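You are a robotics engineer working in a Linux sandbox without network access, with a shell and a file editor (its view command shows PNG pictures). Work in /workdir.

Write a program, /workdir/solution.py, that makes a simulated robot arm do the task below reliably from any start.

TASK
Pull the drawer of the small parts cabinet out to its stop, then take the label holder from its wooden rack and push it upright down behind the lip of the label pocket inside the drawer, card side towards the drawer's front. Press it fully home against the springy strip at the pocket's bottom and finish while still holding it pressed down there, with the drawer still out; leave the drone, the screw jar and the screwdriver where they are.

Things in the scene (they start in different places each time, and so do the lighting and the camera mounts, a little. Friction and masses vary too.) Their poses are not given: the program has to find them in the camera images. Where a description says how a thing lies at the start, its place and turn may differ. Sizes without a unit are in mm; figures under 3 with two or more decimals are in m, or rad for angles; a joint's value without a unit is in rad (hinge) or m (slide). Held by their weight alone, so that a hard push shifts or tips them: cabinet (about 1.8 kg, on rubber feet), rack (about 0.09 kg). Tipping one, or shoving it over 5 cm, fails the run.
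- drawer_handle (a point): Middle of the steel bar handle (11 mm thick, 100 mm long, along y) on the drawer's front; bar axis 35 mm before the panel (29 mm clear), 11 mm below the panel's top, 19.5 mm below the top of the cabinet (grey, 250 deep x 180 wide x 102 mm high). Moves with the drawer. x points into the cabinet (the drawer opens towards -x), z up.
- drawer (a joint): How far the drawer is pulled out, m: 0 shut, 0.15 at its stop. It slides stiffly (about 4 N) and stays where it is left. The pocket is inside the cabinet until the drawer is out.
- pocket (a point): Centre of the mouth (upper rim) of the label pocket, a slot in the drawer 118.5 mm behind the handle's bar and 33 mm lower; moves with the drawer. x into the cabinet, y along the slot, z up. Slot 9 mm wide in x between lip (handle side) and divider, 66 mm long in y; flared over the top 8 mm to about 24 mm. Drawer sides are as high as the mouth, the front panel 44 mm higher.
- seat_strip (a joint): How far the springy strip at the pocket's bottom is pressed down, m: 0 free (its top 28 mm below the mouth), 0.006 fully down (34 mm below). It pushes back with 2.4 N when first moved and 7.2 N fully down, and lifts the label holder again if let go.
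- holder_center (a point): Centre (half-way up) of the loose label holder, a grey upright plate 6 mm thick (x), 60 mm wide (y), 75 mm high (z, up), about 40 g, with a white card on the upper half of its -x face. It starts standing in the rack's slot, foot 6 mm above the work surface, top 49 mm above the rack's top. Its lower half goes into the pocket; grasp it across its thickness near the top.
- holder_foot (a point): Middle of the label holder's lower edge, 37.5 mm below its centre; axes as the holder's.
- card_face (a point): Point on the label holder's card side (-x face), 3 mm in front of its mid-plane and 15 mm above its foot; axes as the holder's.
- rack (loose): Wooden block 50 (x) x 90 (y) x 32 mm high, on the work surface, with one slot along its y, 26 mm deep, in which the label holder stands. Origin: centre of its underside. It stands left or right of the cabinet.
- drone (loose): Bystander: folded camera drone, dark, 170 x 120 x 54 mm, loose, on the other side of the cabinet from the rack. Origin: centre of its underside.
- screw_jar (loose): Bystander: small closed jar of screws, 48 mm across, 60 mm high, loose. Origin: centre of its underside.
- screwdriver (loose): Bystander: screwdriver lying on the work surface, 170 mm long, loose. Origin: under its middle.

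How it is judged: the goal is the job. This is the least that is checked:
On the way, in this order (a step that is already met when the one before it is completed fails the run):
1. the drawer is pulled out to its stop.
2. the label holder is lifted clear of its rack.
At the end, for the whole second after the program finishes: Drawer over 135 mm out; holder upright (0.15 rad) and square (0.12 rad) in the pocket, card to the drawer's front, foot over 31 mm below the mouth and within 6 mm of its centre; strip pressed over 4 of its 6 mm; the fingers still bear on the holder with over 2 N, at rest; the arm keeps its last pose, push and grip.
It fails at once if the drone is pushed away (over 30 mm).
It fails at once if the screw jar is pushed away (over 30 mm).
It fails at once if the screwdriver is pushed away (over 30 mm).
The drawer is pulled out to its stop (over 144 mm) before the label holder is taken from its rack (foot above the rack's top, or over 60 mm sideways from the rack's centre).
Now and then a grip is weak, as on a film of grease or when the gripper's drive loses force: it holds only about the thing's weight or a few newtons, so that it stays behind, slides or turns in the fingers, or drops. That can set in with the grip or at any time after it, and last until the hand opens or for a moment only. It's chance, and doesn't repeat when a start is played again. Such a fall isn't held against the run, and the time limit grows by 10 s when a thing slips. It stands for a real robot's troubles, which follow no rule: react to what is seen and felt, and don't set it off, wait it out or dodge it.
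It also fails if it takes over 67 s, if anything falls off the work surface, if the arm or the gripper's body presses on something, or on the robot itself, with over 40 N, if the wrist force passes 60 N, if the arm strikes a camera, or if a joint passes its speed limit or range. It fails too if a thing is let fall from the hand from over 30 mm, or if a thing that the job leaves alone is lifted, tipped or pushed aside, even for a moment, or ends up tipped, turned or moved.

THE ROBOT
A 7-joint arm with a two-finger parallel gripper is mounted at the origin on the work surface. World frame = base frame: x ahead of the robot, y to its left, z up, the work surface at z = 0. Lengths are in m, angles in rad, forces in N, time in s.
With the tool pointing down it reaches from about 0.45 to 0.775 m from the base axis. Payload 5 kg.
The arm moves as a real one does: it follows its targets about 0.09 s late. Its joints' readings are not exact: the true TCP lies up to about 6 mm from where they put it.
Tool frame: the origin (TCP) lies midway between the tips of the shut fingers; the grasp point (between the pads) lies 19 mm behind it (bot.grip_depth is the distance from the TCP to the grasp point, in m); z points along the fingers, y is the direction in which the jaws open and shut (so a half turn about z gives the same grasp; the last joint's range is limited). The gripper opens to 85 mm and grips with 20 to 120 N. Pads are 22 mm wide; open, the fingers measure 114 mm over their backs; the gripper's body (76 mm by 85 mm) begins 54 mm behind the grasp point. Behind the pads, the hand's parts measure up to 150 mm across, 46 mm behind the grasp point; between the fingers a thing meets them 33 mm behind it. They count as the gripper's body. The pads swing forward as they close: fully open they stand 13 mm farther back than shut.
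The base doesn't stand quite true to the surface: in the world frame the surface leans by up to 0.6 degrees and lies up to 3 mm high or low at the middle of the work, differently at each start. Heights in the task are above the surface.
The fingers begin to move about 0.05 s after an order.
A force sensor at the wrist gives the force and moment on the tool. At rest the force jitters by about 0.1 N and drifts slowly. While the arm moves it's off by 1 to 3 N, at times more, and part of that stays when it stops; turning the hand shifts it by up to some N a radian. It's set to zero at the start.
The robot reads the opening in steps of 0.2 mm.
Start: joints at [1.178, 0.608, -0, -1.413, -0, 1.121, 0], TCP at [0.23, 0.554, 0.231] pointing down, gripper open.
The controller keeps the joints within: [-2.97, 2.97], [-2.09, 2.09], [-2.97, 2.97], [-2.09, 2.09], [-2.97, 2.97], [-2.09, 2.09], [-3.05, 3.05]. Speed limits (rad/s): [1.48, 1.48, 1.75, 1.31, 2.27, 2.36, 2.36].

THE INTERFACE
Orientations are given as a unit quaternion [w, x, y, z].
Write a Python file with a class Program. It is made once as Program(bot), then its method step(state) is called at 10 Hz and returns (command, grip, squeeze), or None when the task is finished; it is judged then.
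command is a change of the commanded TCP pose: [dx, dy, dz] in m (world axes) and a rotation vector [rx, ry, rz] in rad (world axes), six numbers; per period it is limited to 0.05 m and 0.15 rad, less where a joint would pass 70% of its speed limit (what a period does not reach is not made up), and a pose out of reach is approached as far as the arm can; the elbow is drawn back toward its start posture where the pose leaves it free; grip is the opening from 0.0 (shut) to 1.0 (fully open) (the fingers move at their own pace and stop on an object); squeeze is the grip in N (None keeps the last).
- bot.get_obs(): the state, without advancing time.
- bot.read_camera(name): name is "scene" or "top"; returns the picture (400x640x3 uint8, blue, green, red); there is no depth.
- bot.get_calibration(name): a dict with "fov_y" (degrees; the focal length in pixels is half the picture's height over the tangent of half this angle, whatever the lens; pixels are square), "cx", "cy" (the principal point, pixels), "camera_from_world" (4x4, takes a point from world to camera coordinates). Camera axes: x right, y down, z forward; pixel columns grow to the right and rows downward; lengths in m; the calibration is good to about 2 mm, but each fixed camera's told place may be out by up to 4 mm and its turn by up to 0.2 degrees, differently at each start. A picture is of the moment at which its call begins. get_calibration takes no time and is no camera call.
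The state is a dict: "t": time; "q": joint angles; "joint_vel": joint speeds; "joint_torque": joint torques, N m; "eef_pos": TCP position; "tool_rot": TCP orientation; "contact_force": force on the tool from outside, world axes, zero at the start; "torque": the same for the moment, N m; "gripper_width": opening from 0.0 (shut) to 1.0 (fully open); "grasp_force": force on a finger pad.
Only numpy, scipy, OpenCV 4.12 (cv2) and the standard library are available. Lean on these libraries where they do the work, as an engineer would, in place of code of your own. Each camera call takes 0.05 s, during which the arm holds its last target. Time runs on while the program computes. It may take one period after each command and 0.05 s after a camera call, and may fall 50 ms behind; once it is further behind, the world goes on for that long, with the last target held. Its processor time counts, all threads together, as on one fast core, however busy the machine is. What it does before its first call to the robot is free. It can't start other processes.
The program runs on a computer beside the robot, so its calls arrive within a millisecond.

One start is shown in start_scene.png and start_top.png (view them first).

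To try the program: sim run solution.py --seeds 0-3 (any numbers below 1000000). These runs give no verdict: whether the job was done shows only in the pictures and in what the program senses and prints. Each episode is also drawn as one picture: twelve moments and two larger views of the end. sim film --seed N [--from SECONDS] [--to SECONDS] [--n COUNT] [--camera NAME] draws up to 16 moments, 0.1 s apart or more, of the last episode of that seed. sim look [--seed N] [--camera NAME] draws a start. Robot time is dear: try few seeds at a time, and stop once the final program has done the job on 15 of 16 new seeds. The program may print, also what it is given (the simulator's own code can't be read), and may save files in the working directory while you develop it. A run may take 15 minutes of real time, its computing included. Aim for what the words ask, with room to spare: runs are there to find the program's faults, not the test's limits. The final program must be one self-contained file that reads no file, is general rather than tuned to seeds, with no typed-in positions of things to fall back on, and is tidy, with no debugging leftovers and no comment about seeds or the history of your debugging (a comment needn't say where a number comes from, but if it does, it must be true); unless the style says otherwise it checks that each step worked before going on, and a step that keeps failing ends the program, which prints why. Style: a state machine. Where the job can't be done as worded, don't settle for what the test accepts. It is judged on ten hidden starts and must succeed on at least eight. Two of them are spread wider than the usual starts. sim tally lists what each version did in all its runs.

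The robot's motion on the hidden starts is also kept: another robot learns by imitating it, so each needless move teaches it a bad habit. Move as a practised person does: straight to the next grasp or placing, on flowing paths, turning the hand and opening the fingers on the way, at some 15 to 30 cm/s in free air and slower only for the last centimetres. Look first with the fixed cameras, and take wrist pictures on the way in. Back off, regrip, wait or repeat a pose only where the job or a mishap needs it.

View /workdir/start_scene.png

View /workdir/start_top.png

```bash
cd /workdir; ls -la; sim --help; nproc; python3 -c "import numpy, scipy, cv2; print(numpy.__version__, scipy.__version__, cv2.__version__)"
```

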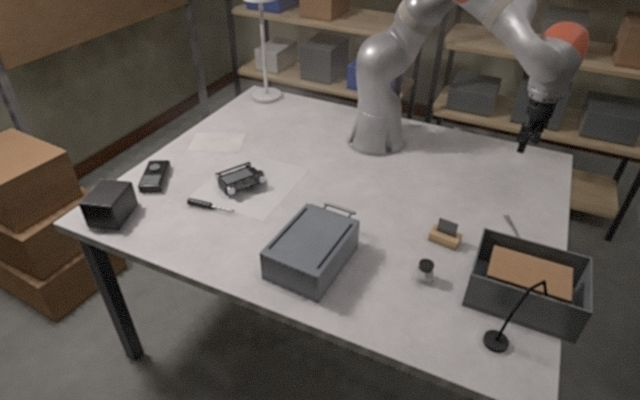

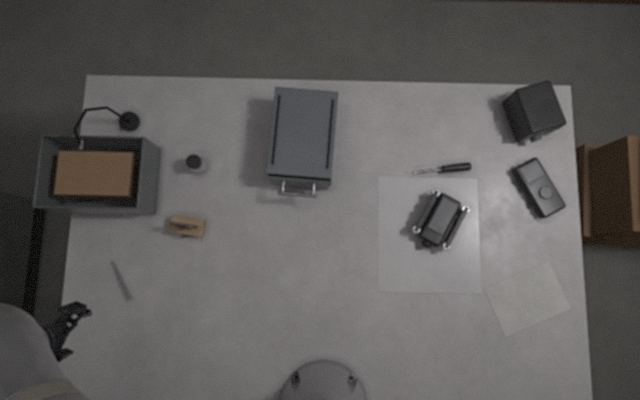

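```text
total 656
drwxr-xr-x  3 agent agent   4096 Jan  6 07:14 .
drwxr-xr-x 23 root  root    4096 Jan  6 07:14 ..
drwxr-xr-x  2 agent agent   4096 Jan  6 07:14 pics
-rw-r--r--  1 agent agent 346833 Jan  1  1970 start_scene.png
-rw-r--r--  1 agent agent 309886 Jan  1  1970 start_top.png
usage: sim [-h] {run,look,film,tally} ...

positional arguments:
  {run,look,film,tally}

options:
  -h, --help            show this help message and exit
4
2.3.5 1.16.1 4.12.0
```

```bash
cd /workdir; for c in run look film tally; do sim $c --help; done; ls pics; sim tally
```

```text
usage: sim run [-h] [--seeds SEEDS] [--film] program

positional arguments:
  program

options:
  -h, --help     show this help message and exit
  --seeds SEEDS
  --film
usage: sim look [-h] [--seed SEED] [--camera CAMERA]

options:
  -h, --help       show this help message and exit
  --seed SEED
  --camera CAMERA
usage: sim film [-h] [--seed SEED] [--from START] [--to STOP] [--n N]
                [--camera CAMERA]

options:
  -h, --help       show this help message and exit
  --seed SEED
  --from START
  --to STOP
  --n N
  --camera CAMERA
usage: sim tally [-h] [program]

positional arguments:
  program

options:
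  -h, --help  show this help message and exit
no runs yet
```

```bash
cd /workdir; mkdir -p data; cat > cap.py <<'E'
import numpy as np, pickle, os, time
class Program:
    def __init__(s, bot):
        s.bot=bot
    def step(s, st):
        d={'st':st,'gd':s.bot.grip_depth}
        for n in ('scene','top'):
            d[n]=[s.bot.read_camera(n) for _ in range(3)]
            d[n+'_cal']=s.bot.get_calibration(n)
        k=len(os.listdir('/workdir/data'))
        pickle.dump(d,open('/workdir/data/c%02d_%d.pkl'%(k,os.getpid()),'wb'))
        print(k,st,d['scene_cal'],d['top_cal'],[a for a in dir(s.bot) if a[0]!='_'])
        return None
E
time sim run cap.py --seeds 0-1; ls data pics
```

```text
seed 0: ran (1.6 s)
  peaks (forces smoothed over 0.04 s; joint_speed as a share of its limit): {'wrist_N': 0.02, 'joint_speed': 0.0}
  printed:
    0 {'t': 0.0, 'q': array([ 1.17799848e+00,  6.07799369e-01,  2.81264197e-06, -1.41319909e+00,
           -1.04136037e-07,  1.12059606e+00,  2.70693613e-06]), 'joint_vel': array([-3.21001932e-03, -1.31361348e-03, -2.83652923e-03,  7.11087948e-05,
            1.70675256e-03,  5.16227569e-03,  4.84923887e-04]), 'joint_torque': array([-1.49166076e-01, -5.86869511e+01, -5.75026061e-01,  2.37748885e+01,
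           -6.47665828e-01,  1.76421730e-02,  6.27096111e-03]), 'eef_pos': array([0.22965926, 0.55429574, 0.2313218 ]), 'tool_rot': array([-1.10552421e-07,  8.31497143e-01,  5.55529028e-01, -1.19577995e-06]), 'contact_force': array([0., 0., 0.]), 'torque': array([-0.00446669, -0.00288922, -0.00671861]), 'grasp_force': 0.0, 'gripper_width': 1.0009953161592504} {'fov_y': 47.04454779296868, 'cx': 326.1258437220602, 'cy': 196.26876173081845, 'camera_from_world': array([[-0.41755016,  0.90858004,  0.01158327,  0.21394469],
           [ 0.55526472,  0.26522854, -0.788248  , -0.24193863],
           [-0.71925862, -0.3227013 , -0.61524866,  1.90426314],
           [ 0.        ,  0.        ,  0.        ,  1.        ]])} {'fov_y': 51.608787894350755, 'cx': 324.14055283599237, 'cy': 201.06566697208532, 'camera_from_world': array([[-0.00591227, -0.9999766 , -0.00344192, -0.00455884],
           [-0.99242374,  0.00628995, -0.12270107,  0.55301902],
           [ 0.12271984,  0.00269041, -0.99243771,  1.1525791 ],
           [ 0.        ,  0.        ,  0.        ,  1.        ]])} ['PlanningError', 'get_calibration', 'get_obs', 'grip_depth', 'read_camera']
seed 1: ran (1.6 s)
  peaks (forces smoothed over 0.04 s; joint_speed as a share of its limit): {'wrist_N': 0.03, 'joint_speed': 0.0}
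  printed:
    1 {'t': 0.0, 'q': array([ 1.17800026e+00,  6.07800930e-01,  2.04037633e-07, -1.41320096e+00,
            4.50803428e-07,  1.12060070e+00, -7.69098433e-07]), 'joint_vel': array([-0.00281065, -0.0003107 ,  0.00368417,  0.00256017,  0.00207206,
            0.00260203,  0.00149506]), 'joint_torque': array([-4.50819966e-01, -5.83766217e+01, -7.09468564e-01,  2.39080275e+01,
           -6.57321108e-01, -3.76803919e-03,  6.18691219e-03]), 'eef_pos': array([0.22965855, 0.55429335, 0.23132019]), 'tool_rot': array([ 2.54410378e-06,  8.31496348e-01,  5.55530218e-01, -4.27810790e-06]), 'contact_force': array([0., 0., 0.]), 'torque': array([ 0.00662999, -0.01516911,  0.00448793]), 'grasp_force': 0.0, 'gripper_width': 1.0009953161592504} {'fov_y': 47.04454779296868, 'cx': 326.1258437220602, 'cy': 196.26876173081845, 'camera_from_world': array([[-0.39574096,  0.9183227 ,  0.00851537,  0.19862224],
           [ 0.54544906,  0.24249472, -0.80229772, -0.24200021],
           [-0.73883314, -0.31285737, -0.59686335,  1.88489156],
           [ 0.        ,  0.        ,  0.        ,  1.        ]])} {'fov_y': 51.608787894350755, 'cx': 324.14055283599237, 'cy': 201.06566697208532, 'camera_from_world': array([[-2.04389909e-02, -9.99791085e-01, -1.83091590e-04,
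             1.42109392e-02],
           [-9.92241872e-01,  2.03071217e-02, -1.22652715e-01,
             5.49493245e-01],
           [ 1.22630809e-01, -2.32522659e-03, -9.92449635e-01,
             1.17490714e+00],
           [ 0.00000000e+00,  0.00000000e+00,  0.00000000e+00,
             1.00000000e+00]])} ['PlanningError', 'get_calibration', 'get_obs', 'grip_depth', 'read_camera']
2 run
data:
c00_890.pkl
c01_891.pkl

pics:

real	0m3.745s
user	0m0.032s
sys	0m0.011s
```

```bash
cd /workdir; sim run cap.py --seeds 2-15 | grep -c ran; ls data; cat > v.py <<'E'
import pickle,glob,cv2,numpy as np
fs=sorted(glob.glob('data/c*.pkl'))
D=[pickle.load(open(f,'rb')) for f in fs]
print(D[0]['gd'])
for n in ('top','scene'):
  for k in range(0,len(D),8):
    ims=[d[n][0] for d in D[k:k+8]]
    cv2.imwrite(f'm_{n}{k}.png',np.vstack([np.hstack(ims[i:i+2]) for i in range(0,8,2)]))
for d in D:
  for n in ('top','scene'):
    T=d[n+'_cal']['camera_from_world'];print(n,np.round(-T[:3,:3].T@T[:3,3],3),np.std(d[n][0].astype(float)-d[n][1])/1.41,end=' ')
  print()
E
python3 v.py
```

```text
14
c00_890.pkl
c01_891.pkl
c02_1509.pkl
c03_1508.pkl
c04_1516.pkl
c05_1512.pkl
c06_2708.pkl
c07_2711.pkl
c08_2702.pkl
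c09_2705.pkl
c10_3897.pkl
c11_3900.pkl
c12_3894.pkl
c13_3903.pkl
c14_5086.pkl
c15_5089.pkl
0.0187
top [ 0.407 -0.011  1.212] 2.0444378644569 scene [1.593 0.484 0.978] 2.304653905473099 
top [0.401 0.006 1.233] 2.134029539957103 scene [1.603 0.466 0.929] 2.5458478236601496 
top [0.403 0.003 1.232] 2.108350790049305 scene [1.602 0.476 0.972] 2.208210682240905 
top [0.399 0.014 1.236] 2.175156712096352 scene [1.611 0.489 0.965] 2.4142876676624514 
top [0.402 0.007 1.222] 2.2345175789504497 scene [1.599 0.467 0.964] 2.479589349968936 
top [ 0.401 -0.005  1.238] 2.083683168839771 scene [1.614 0.506 0.956] 2.4633799423243925 
top [0.426 0.016 1.227] 2.1890595054343978 scene [1.627 0.488 0.931] 2.2665444851902414 
top [0.408 0.009 1.236] 2.1041111730998794 scene [1.608 0.499 0.937] 2.186853481293734 
top [ 0.438 -0.012  1.226] 2.1092311000586395 scene [1.602 0.479 0.962] 2.3007744568160953 
top [ 0.385 -0.013  1.215] 2.0564879024238567 scene [1.582 0.465 0.947] 2.1869531191107394 
top [0.394 0.002 1.238] 2.1264927498828508 scene [1.585 0.509 0.96 ] 2.456464234064415 
top [0.403 0.02  1.224] 2.0472209719127243 scene [1.593 0.498 0.977] 2.223979054480048 
top [ 0.436 -0.005  1.243] 2.098599900115593 scene [1.603 0.489 0.954] 2.334276324902883 
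top [ 4.330e-01 -1.000e-03  1.237e+00] 2.2141089012582182 scene [1.625 0.485 0.958] 2.333726570637031 
top [0.417 0.008 1.228] 2.16737725164253 scene [1.608 0.481 0.957] 2.1623636012968945 
top [3.950e-01 1.000e-03 1.233e+00] 2.0359399871814525 scene [1.594 0.457 0.95 ] 2.4104155174162254
```

View /workdir/m_top0.png

View /workdir/m_top8.png

View /workdir/m_scene0.png

View /workdir/m_scene8.png

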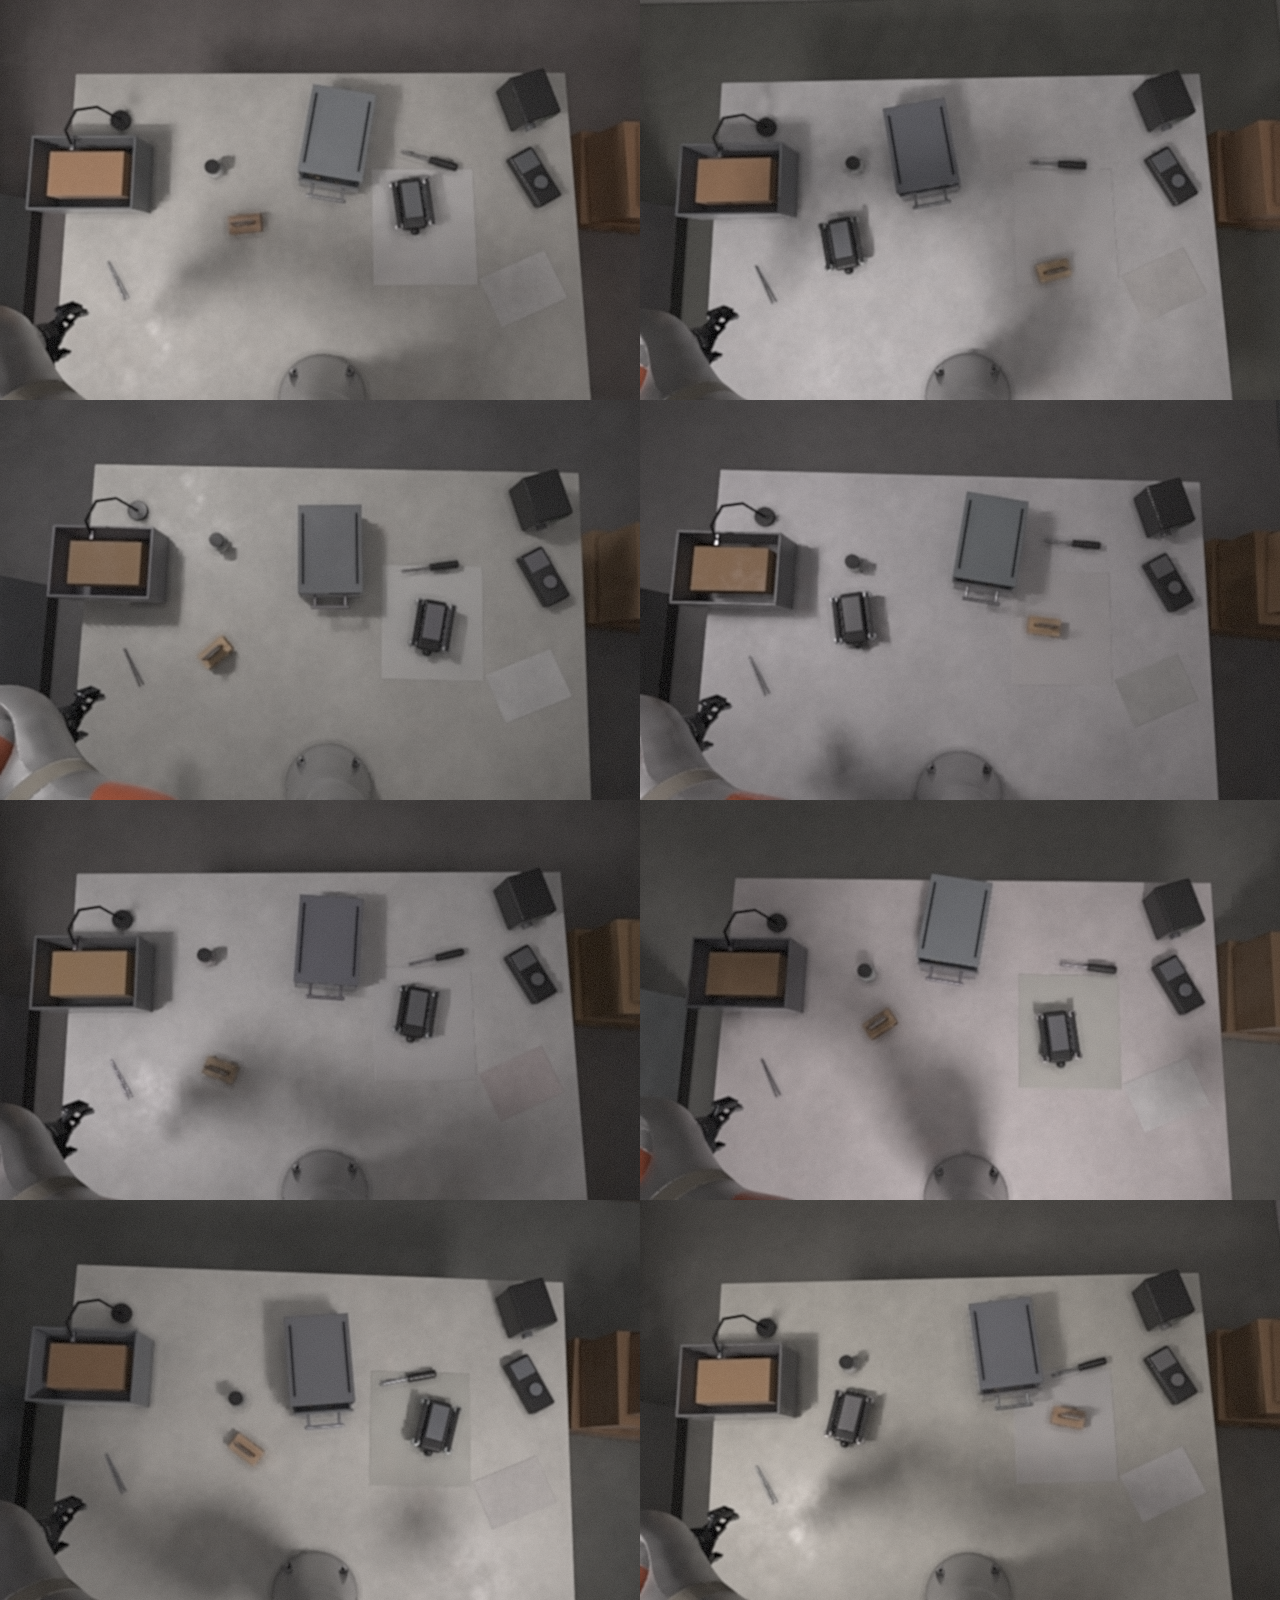

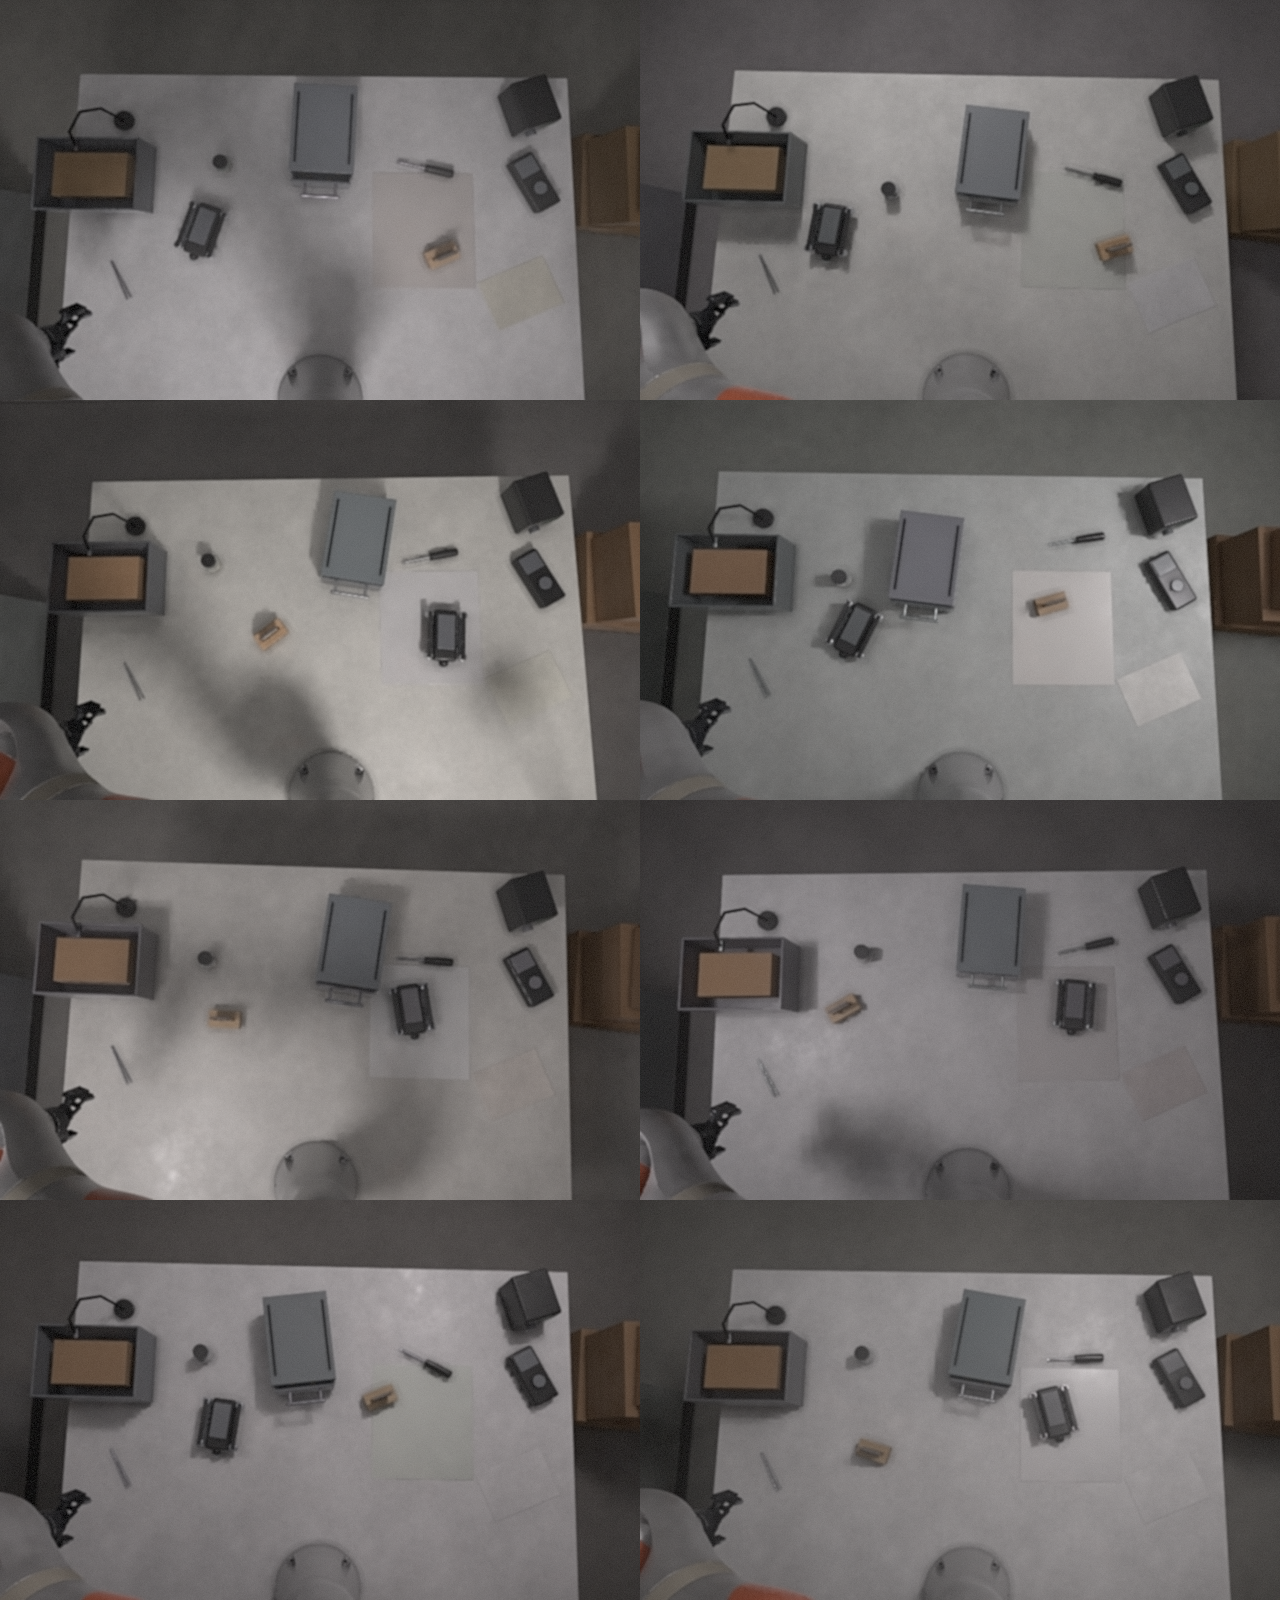

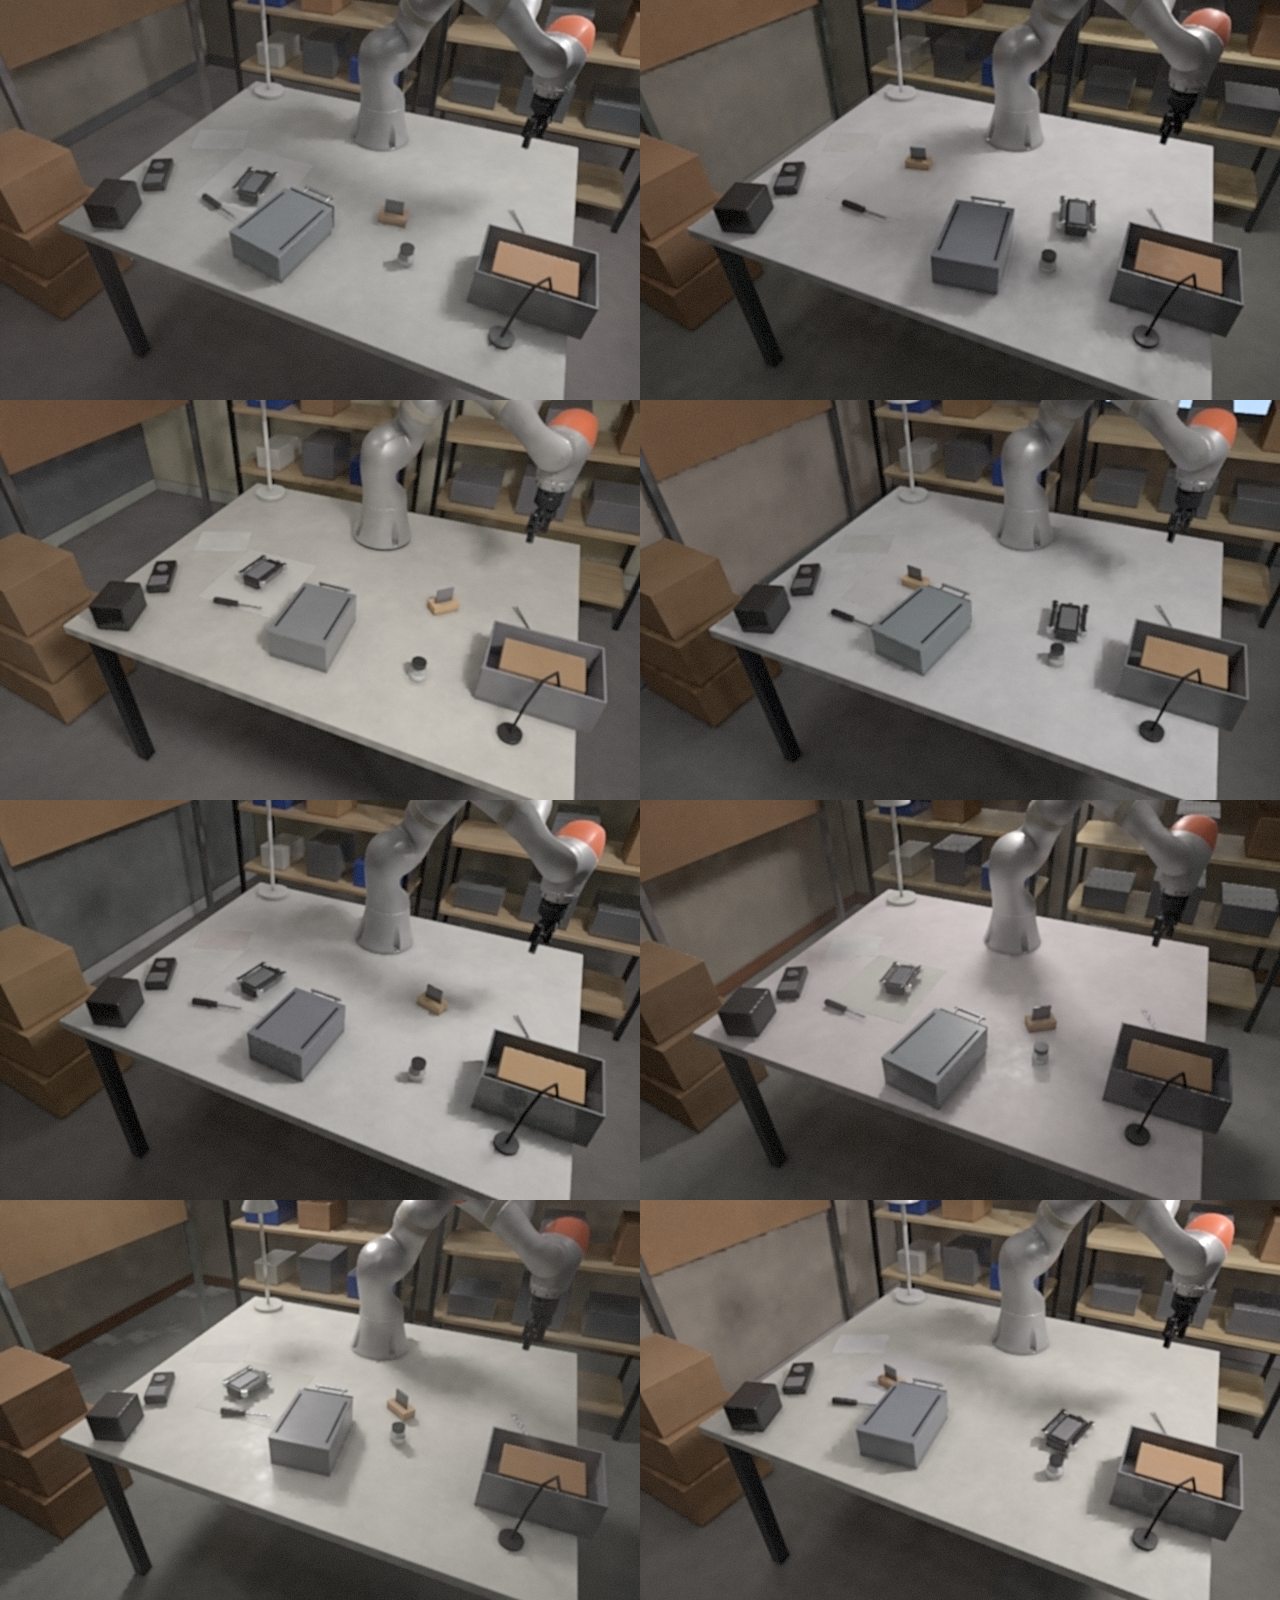

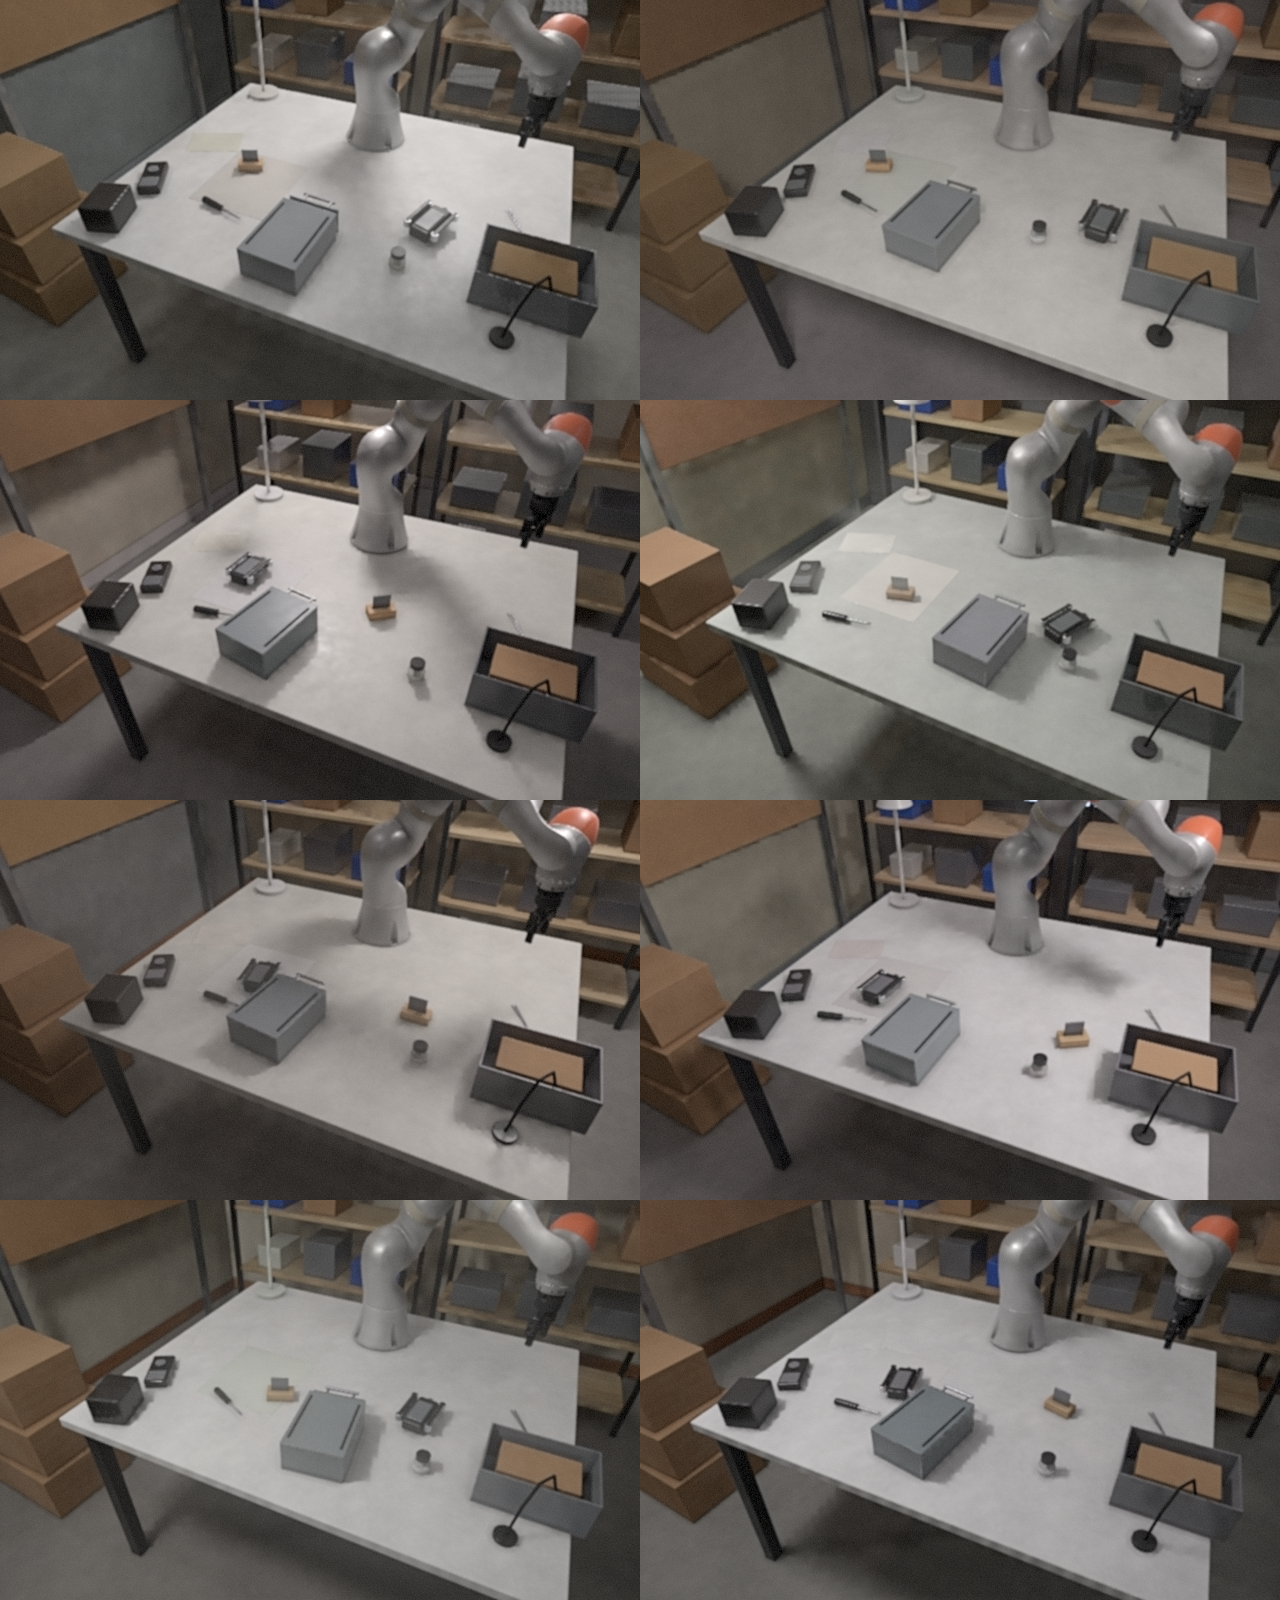

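```bash
cd /workdir; cat > v2.py <<'E'
import pickle,glob,cv2,numpy as np
fs=sorted(glob.glob('data/c*.pkl'))
D=[pickle.load(open(f,'rb')) for f in fs]
def crop(d,n,u,v,r,s):
    im=np.mean(d[n],0).astype(np.float32)[v-r:v+r,u-r:u+r]
    return np.clip(cv2.resize(im,None,fx=s,fy=s,interpolation=cv2.INTER_CUBIC)*1.4,0,255).astype(np.uint8)
cv2.imwrite('z.png',np.vstack([np.hstack([crop(D[0],'top',335,145,65,6),crop(D[0],'scene',283,230,65,6)]),np.hstack([crop(D[8],'top',322,145,65,6),crop(D[8],'scene',288,240,65,6)])]))
cv2.imwrite('z2.png',np.vstack([np.hstack([crop(D[i],'top',u,v,25,8) for i,u,v in [(0,245,223),(2,217,253),(8,440,253),(7,428,217)]]),np.hstack([crop(D[i],'scene',u,v,25,8) for i,u,v in [(0,394,213),(2,443,202),(8,250,160),(7,250,178)]])]))
E
python3 v2.py
```

View /workdir/z.png

View /workdir/z2.png

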